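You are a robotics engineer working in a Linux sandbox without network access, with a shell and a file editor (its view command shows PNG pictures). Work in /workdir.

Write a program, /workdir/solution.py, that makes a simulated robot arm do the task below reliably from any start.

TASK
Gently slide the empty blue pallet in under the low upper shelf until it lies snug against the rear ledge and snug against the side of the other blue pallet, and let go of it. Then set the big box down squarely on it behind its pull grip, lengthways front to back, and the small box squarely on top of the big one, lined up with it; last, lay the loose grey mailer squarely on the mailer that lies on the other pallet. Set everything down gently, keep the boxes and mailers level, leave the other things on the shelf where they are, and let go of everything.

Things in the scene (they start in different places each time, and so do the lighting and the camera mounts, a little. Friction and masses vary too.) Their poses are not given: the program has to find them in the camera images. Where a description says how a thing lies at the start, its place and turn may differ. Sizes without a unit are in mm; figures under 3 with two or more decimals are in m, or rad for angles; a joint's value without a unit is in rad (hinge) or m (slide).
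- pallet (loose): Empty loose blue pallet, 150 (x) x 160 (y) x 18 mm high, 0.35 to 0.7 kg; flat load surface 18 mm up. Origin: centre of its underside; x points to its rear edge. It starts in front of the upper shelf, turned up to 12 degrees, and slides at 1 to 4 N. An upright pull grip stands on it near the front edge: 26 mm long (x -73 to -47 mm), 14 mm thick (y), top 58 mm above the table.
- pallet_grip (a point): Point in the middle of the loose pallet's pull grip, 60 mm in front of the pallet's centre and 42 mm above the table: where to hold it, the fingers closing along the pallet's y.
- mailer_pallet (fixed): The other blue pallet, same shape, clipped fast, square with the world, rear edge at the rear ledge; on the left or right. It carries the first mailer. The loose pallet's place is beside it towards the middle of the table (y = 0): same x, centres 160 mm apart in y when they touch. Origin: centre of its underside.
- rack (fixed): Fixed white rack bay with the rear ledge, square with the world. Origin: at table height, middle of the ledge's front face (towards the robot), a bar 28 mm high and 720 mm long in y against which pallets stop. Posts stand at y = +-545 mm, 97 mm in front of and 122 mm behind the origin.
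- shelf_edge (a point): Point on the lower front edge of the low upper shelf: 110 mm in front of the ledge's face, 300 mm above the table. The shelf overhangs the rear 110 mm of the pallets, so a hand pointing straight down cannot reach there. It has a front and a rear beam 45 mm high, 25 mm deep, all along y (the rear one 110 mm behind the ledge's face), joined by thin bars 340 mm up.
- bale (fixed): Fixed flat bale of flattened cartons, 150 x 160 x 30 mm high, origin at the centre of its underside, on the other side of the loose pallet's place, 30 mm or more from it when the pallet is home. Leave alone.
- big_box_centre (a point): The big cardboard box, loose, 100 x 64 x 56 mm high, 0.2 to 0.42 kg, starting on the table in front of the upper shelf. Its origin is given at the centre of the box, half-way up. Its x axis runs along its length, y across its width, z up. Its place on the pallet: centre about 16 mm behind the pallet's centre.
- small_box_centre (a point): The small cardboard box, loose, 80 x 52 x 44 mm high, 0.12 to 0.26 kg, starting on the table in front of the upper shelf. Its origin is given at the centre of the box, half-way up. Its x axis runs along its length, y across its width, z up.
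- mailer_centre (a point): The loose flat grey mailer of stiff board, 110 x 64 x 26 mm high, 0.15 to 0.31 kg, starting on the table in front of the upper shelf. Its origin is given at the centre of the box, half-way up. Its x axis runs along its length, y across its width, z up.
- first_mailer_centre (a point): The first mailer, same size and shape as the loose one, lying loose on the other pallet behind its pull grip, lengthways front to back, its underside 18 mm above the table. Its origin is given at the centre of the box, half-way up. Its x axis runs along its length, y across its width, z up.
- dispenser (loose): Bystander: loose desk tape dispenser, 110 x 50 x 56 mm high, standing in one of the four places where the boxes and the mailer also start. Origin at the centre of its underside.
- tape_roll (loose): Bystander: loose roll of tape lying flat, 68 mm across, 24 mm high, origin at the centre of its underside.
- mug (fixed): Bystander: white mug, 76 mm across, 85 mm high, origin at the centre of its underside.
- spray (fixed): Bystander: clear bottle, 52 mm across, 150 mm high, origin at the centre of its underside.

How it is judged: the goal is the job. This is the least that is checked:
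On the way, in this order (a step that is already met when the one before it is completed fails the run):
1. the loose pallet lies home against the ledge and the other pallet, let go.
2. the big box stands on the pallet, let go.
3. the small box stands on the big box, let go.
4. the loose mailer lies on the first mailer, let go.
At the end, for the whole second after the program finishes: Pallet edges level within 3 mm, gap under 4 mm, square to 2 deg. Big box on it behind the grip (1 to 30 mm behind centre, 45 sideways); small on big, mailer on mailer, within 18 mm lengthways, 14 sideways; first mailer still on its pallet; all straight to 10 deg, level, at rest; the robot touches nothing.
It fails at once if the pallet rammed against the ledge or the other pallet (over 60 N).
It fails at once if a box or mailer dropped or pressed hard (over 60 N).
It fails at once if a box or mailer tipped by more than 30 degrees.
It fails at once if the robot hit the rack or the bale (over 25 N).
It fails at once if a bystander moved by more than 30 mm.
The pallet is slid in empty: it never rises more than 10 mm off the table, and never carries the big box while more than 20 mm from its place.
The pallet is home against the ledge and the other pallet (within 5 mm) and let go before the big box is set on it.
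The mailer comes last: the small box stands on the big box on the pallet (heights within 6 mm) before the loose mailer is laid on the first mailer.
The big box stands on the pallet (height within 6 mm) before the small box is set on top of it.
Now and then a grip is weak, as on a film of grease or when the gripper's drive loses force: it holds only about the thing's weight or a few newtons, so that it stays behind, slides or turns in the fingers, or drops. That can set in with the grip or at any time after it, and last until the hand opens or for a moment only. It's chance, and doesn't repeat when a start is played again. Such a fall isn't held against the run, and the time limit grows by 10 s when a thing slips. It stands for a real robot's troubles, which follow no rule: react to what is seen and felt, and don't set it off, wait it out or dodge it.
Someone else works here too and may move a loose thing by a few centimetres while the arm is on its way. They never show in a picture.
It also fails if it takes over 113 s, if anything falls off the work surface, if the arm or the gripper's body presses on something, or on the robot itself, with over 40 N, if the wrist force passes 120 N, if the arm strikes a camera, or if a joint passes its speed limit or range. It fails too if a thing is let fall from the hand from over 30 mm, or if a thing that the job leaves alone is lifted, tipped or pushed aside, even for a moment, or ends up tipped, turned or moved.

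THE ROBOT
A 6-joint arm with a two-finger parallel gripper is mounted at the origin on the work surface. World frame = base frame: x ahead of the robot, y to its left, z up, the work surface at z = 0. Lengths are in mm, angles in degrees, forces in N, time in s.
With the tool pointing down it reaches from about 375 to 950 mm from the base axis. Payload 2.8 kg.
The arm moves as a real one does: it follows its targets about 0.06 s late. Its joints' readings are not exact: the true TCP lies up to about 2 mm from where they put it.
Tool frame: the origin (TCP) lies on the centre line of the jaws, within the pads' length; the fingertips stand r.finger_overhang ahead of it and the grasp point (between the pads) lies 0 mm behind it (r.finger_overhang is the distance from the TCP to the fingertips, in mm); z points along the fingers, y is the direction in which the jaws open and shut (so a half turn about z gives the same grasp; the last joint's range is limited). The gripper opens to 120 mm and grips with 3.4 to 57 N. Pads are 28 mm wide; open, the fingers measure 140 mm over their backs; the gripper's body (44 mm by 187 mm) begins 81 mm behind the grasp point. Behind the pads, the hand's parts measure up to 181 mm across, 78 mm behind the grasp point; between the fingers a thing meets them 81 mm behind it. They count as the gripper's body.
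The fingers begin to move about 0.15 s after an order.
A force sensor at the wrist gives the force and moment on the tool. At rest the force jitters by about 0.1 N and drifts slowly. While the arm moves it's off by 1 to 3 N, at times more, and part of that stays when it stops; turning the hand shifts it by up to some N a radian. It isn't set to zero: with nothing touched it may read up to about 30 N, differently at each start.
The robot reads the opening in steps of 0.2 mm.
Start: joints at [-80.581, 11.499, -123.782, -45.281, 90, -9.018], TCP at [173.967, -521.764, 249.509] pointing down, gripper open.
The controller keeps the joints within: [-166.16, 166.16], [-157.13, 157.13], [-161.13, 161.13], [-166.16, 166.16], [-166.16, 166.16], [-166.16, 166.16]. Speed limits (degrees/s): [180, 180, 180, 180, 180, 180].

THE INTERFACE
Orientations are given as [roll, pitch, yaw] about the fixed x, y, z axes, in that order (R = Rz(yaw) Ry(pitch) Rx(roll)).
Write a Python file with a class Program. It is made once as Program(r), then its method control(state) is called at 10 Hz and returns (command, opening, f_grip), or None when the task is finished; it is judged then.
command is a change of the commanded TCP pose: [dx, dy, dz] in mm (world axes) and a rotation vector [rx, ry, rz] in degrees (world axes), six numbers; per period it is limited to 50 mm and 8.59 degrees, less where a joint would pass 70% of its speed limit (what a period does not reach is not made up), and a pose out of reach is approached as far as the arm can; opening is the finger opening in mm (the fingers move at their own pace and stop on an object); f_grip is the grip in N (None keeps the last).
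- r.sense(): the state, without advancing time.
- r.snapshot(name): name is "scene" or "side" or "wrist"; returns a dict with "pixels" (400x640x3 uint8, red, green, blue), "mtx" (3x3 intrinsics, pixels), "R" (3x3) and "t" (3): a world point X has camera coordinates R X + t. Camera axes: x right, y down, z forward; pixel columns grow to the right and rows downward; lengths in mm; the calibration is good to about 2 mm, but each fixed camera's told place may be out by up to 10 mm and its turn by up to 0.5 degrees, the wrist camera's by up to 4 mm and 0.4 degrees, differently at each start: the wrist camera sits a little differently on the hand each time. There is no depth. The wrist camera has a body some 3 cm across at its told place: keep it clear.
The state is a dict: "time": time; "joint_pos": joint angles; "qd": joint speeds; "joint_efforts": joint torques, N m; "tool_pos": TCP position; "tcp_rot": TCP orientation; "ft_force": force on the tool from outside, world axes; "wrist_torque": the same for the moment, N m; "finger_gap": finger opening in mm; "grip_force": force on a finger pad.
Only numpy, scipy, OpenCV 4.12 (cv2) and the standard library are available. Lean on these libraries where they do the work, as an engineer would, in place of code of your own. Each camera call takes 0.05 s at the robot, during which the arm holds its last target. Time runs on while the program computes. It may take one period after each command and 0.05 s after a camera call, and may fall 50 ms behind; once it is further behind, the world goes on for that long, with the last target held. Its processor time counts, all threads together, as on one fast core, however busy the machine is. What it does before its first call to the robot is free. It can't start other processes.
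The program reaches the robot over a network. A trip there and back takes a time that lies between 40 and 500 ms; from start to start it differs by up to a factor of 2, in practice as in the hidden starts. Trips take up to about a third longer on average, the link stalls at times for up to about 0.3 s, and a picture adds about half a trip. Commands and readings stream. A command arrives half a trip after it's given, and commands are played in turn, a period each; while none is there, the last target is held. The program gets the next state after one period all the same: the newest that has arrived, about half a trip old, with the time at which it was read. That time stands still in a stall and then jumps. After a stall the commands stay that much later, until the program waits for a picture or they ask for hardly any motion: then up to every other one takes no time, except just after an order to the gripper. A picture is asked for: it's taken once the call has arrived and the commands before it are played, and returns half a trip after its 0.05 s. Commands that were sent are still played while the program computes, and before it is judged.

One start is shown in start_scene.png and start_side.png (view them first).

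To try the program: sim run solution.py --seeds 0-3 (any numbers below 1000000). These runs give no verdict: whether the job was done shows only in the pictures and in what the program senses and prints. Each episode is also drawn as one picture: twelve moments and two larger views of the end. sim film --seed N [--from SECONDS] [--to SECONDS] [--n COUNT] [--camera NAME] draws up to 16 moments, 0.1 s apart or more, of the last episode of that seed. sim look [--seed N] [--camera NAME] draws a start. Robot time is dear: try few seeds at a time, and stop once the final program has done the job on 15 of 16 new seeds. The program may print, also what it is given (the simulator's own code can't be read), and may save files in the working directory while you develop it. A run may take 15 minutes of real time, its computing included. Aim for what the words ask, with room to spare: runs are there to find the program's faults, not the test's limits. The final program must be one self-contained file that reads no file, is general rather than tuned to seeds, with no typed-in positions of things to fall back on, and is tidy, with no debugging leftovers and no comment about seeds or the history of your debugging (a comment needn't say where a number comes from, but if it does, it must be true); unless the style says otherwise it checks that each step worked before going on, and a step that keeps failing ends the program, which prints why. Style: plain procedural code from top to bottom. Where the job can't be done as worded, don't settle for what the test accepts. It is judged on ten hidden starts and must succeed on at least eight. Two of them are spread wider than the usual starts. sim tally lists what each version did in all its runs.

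View /workdir/start_scene.png

View /workdir/start_side.png

```bash
cd /workdir; ls -la; sim --help; sim run --help; sim look --help; sim film --help; nproc; python3 -c "import cv2,scipy,numpy;print(cv2.__version__,scipy.__version__,numpy.__version__)"; pip list 2>/dev/null
```

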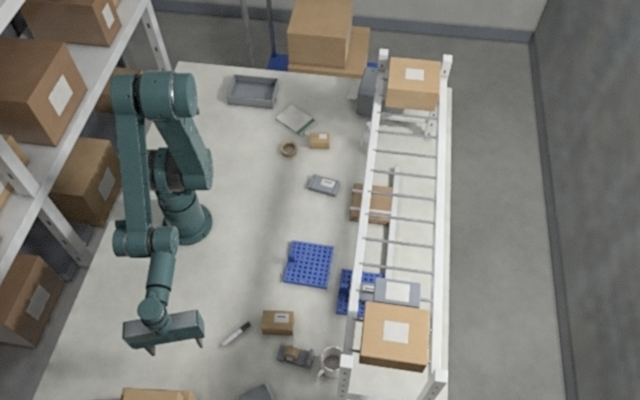

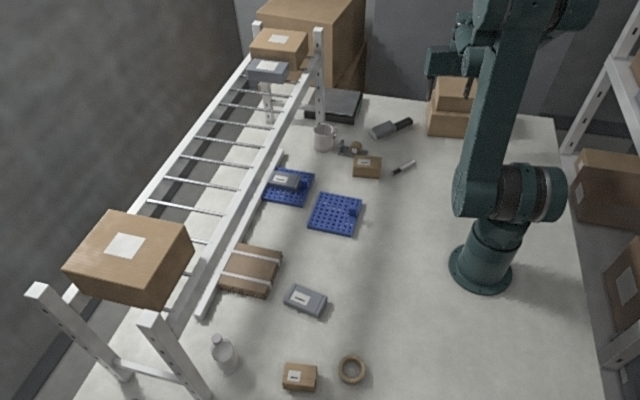

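```text
total 660
drwxr-xr-x  3 agent agent   4096 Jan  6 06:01 .
drwxr-xr-x 23 root  root    4096 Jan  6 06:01 ..
drwxr-xr-x  2 agent agent   4096 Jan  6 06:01 pics
-rw-r--r--  1 agent agent 318065 Jan  1  1970 start_scene.png
-rw-r--r--  1 agent agent 342235 Jan  1  1970 start_side.png
usage: sim [-h] {run,look,film,tally} ...

positional arguments:
  {run,look,film,tally}

options:
  -h, --help            show this help message and exit
usage: sim run [-h] [--seeds SEEDS] [--film] program

positional arguments:
  program

options:
  -h, --help     show this help message and exit
  --seeds SEEDS
  --film
usage: sim look [-h] [--seed SEED] [--camera CAMERA]

options:
  -h, --help       show this help message and exit
  --seed SEED
  --camera CAMERA
usage: sim film [-h] [--seed SEED] [--from START] [--to STOP] [--n N]
                [--camera CAMERA]

options:
  -h, --help       show this help message and exit
  --seed SEED
  --from START
  --to STOP
  --n N
  --camera CAMERA
4
4.12.0 1.16.1 2.3.5
```

```bash
cd /workdir; for s in 1 2 3; do sim look --seed $s; done; sim look --seed 1 --camera wrist; ls -la . pics; sim tally
```

```text
picture: /workdir/pics/look_1.png
picture: /workdir/pics/look_2.png
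picture: /workdir/pics/look_3.png
picture: /workdir/pics/look_4.png
.:
total 660
drwxr-xr-x  3 agent agent   4096 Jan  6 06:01 .
drwxr-xr-x 23 root  root    4096 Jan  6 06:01 ..
drwxr-xr-x  2 agent agent   4096 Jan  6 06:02 pics
-rw-r--r--  1 agent agent 318065 Jan  1  1970 start_scene.png
-rw-r--r--  1 agent agent 342235 Jan  1  1970 start_side.png

pics:
total 1260
drwxr-xr-x 2 agent agent   4096 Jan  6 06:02 .
drwxr-xr-x 3 agent agent   4096 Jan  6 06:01 ..
-rw-r--r-- 1 agent agent 323949 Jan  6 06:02 look_1.png
-rw-r--r-- 1 agent agent 319619 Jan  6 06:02 look_2.png
-rw-r--r-- 1 agent agent 318119 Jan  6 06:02 look_3.png
-rw-r--r-- 1 agent agent 310708 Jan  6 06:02 look_4.png
no runs yet
```

View /workdir/pics/look_1.png

View /workdir/pics/look_2.png

View /workdir/pics/look_3.png

View /workdir/pics/look_4.png

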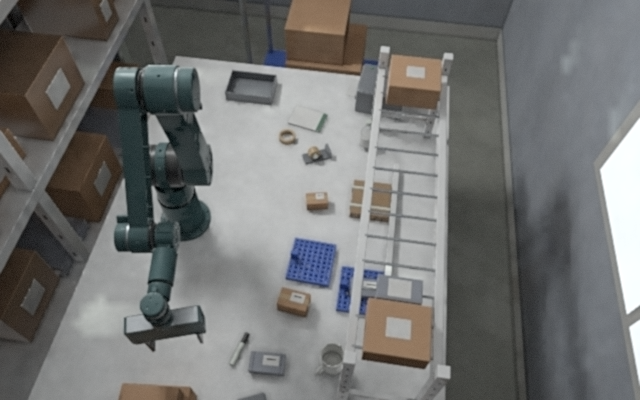

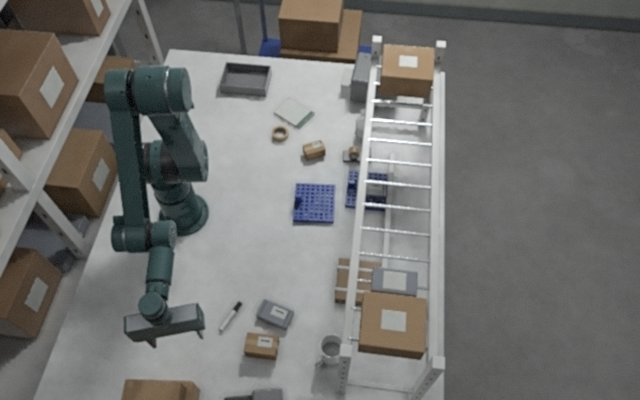

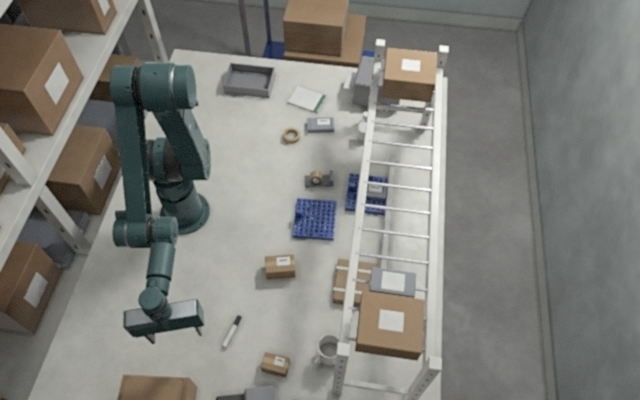

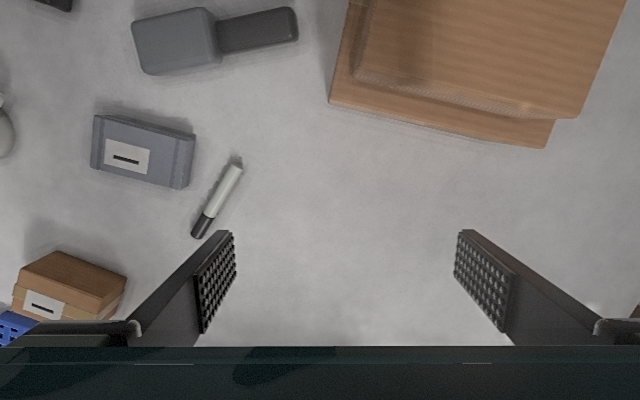

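```bash
cd /workdir; mkdir -p dev; cat > dev/p0.py <<'E'
import numpy as np, pickle
from scipy.spatial.transform import Rotation as Ro
np.set_printoptions(precision=3,suppress=True,linewidth=150)
class Program:
    def __init__(s,r):
        s.r=r; print([a for a in dir(r) if not a.startswith('_')], r.finger_overhang)
        st=r.sense(); print(st)
        d={}
        for n in ('scene','side','wrist'):
            d[n]=r.snapshot(n); print(n,r.sense()['time'],list(d[n]),d[n]['mtx'],-d[n]['R'].T@d[n]['t'])
        w=d['wrist']; T=Ro.from_euler('xyz',st['tcp_rot'],degrees=True).as_matrix()
        print(T.T@(-w['R'].T@w['t']-st['tool_pos'])); print(T.T@w['R'].T)
        pickle.dump(d,open('dev/p0.pkl','wb'))
    def control(s,st): return None
E
sim run dev/p0.py --seeds 1
```

```text
seed 1: ran (2.08 s)
  peaks (forces smoothed over 0.04 s; joint_speed as a share of its limit): {'wrist_N': 0.13, 'joint_speed': 0.0}
  printed:
    ['PlanningError', 'finger_overhang', 'sense', 'snapshot'] 11.0
    {'time': 0.0, 'joint_pos': array([ -80.582,   11.779, -123.8  ,  -45.014,   89.997,   -9.018]), 'qd': array([ 0.011,  0.03 , -0.154,  0.012,  0.182,  0.092]), 'joint_efforts': array([  0.016, -23.213,  23.585,  -3.863,   0.019,   0.014]), 'tool_pos': array([ 173.673, -520.164,  245.789]), 'tcp_rot': array([-179.914,    0.559,  -71.564]), 'ft_force': array([ 0.854, -5.636, -2.532]), 'wrist_torque': array([0.022, 0.004, 0.015]), 'grip_force': 0.0, 'finger_gap': 119.974}
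    scene 0.2 ['pixels', 'mtx', 'R', 't'] [[528.007   0.    311.198]
     [  0.    528.007 200.837]
     [  0.      0.      1.   ]] [ 608.339 -939.734 1660.623]
    side 0.45 ['pixels', 'mtx', 'R', 't'] [[407.854   0.    322.758]
     [  0.    407.854 207.917]
     [  0.      0.      1.   ]] [ 271.865  771.18  1039.811]
    wrist 0.7167 ['pixels', 'mtx', 'R', 't'] [[316.801   0.    322.059]
     [  0.    316.801 200.365]
     [  0.      0.      1.   ]] [ 210.177 -584.143  396.163]
    [  70.77   -14.623 -151.049]
    [[ 0.001 -0.968 -0.253]
     [ 1.     0.001 -0.001]
     [ 0.001 -0.253  0.968]]
1 run
```

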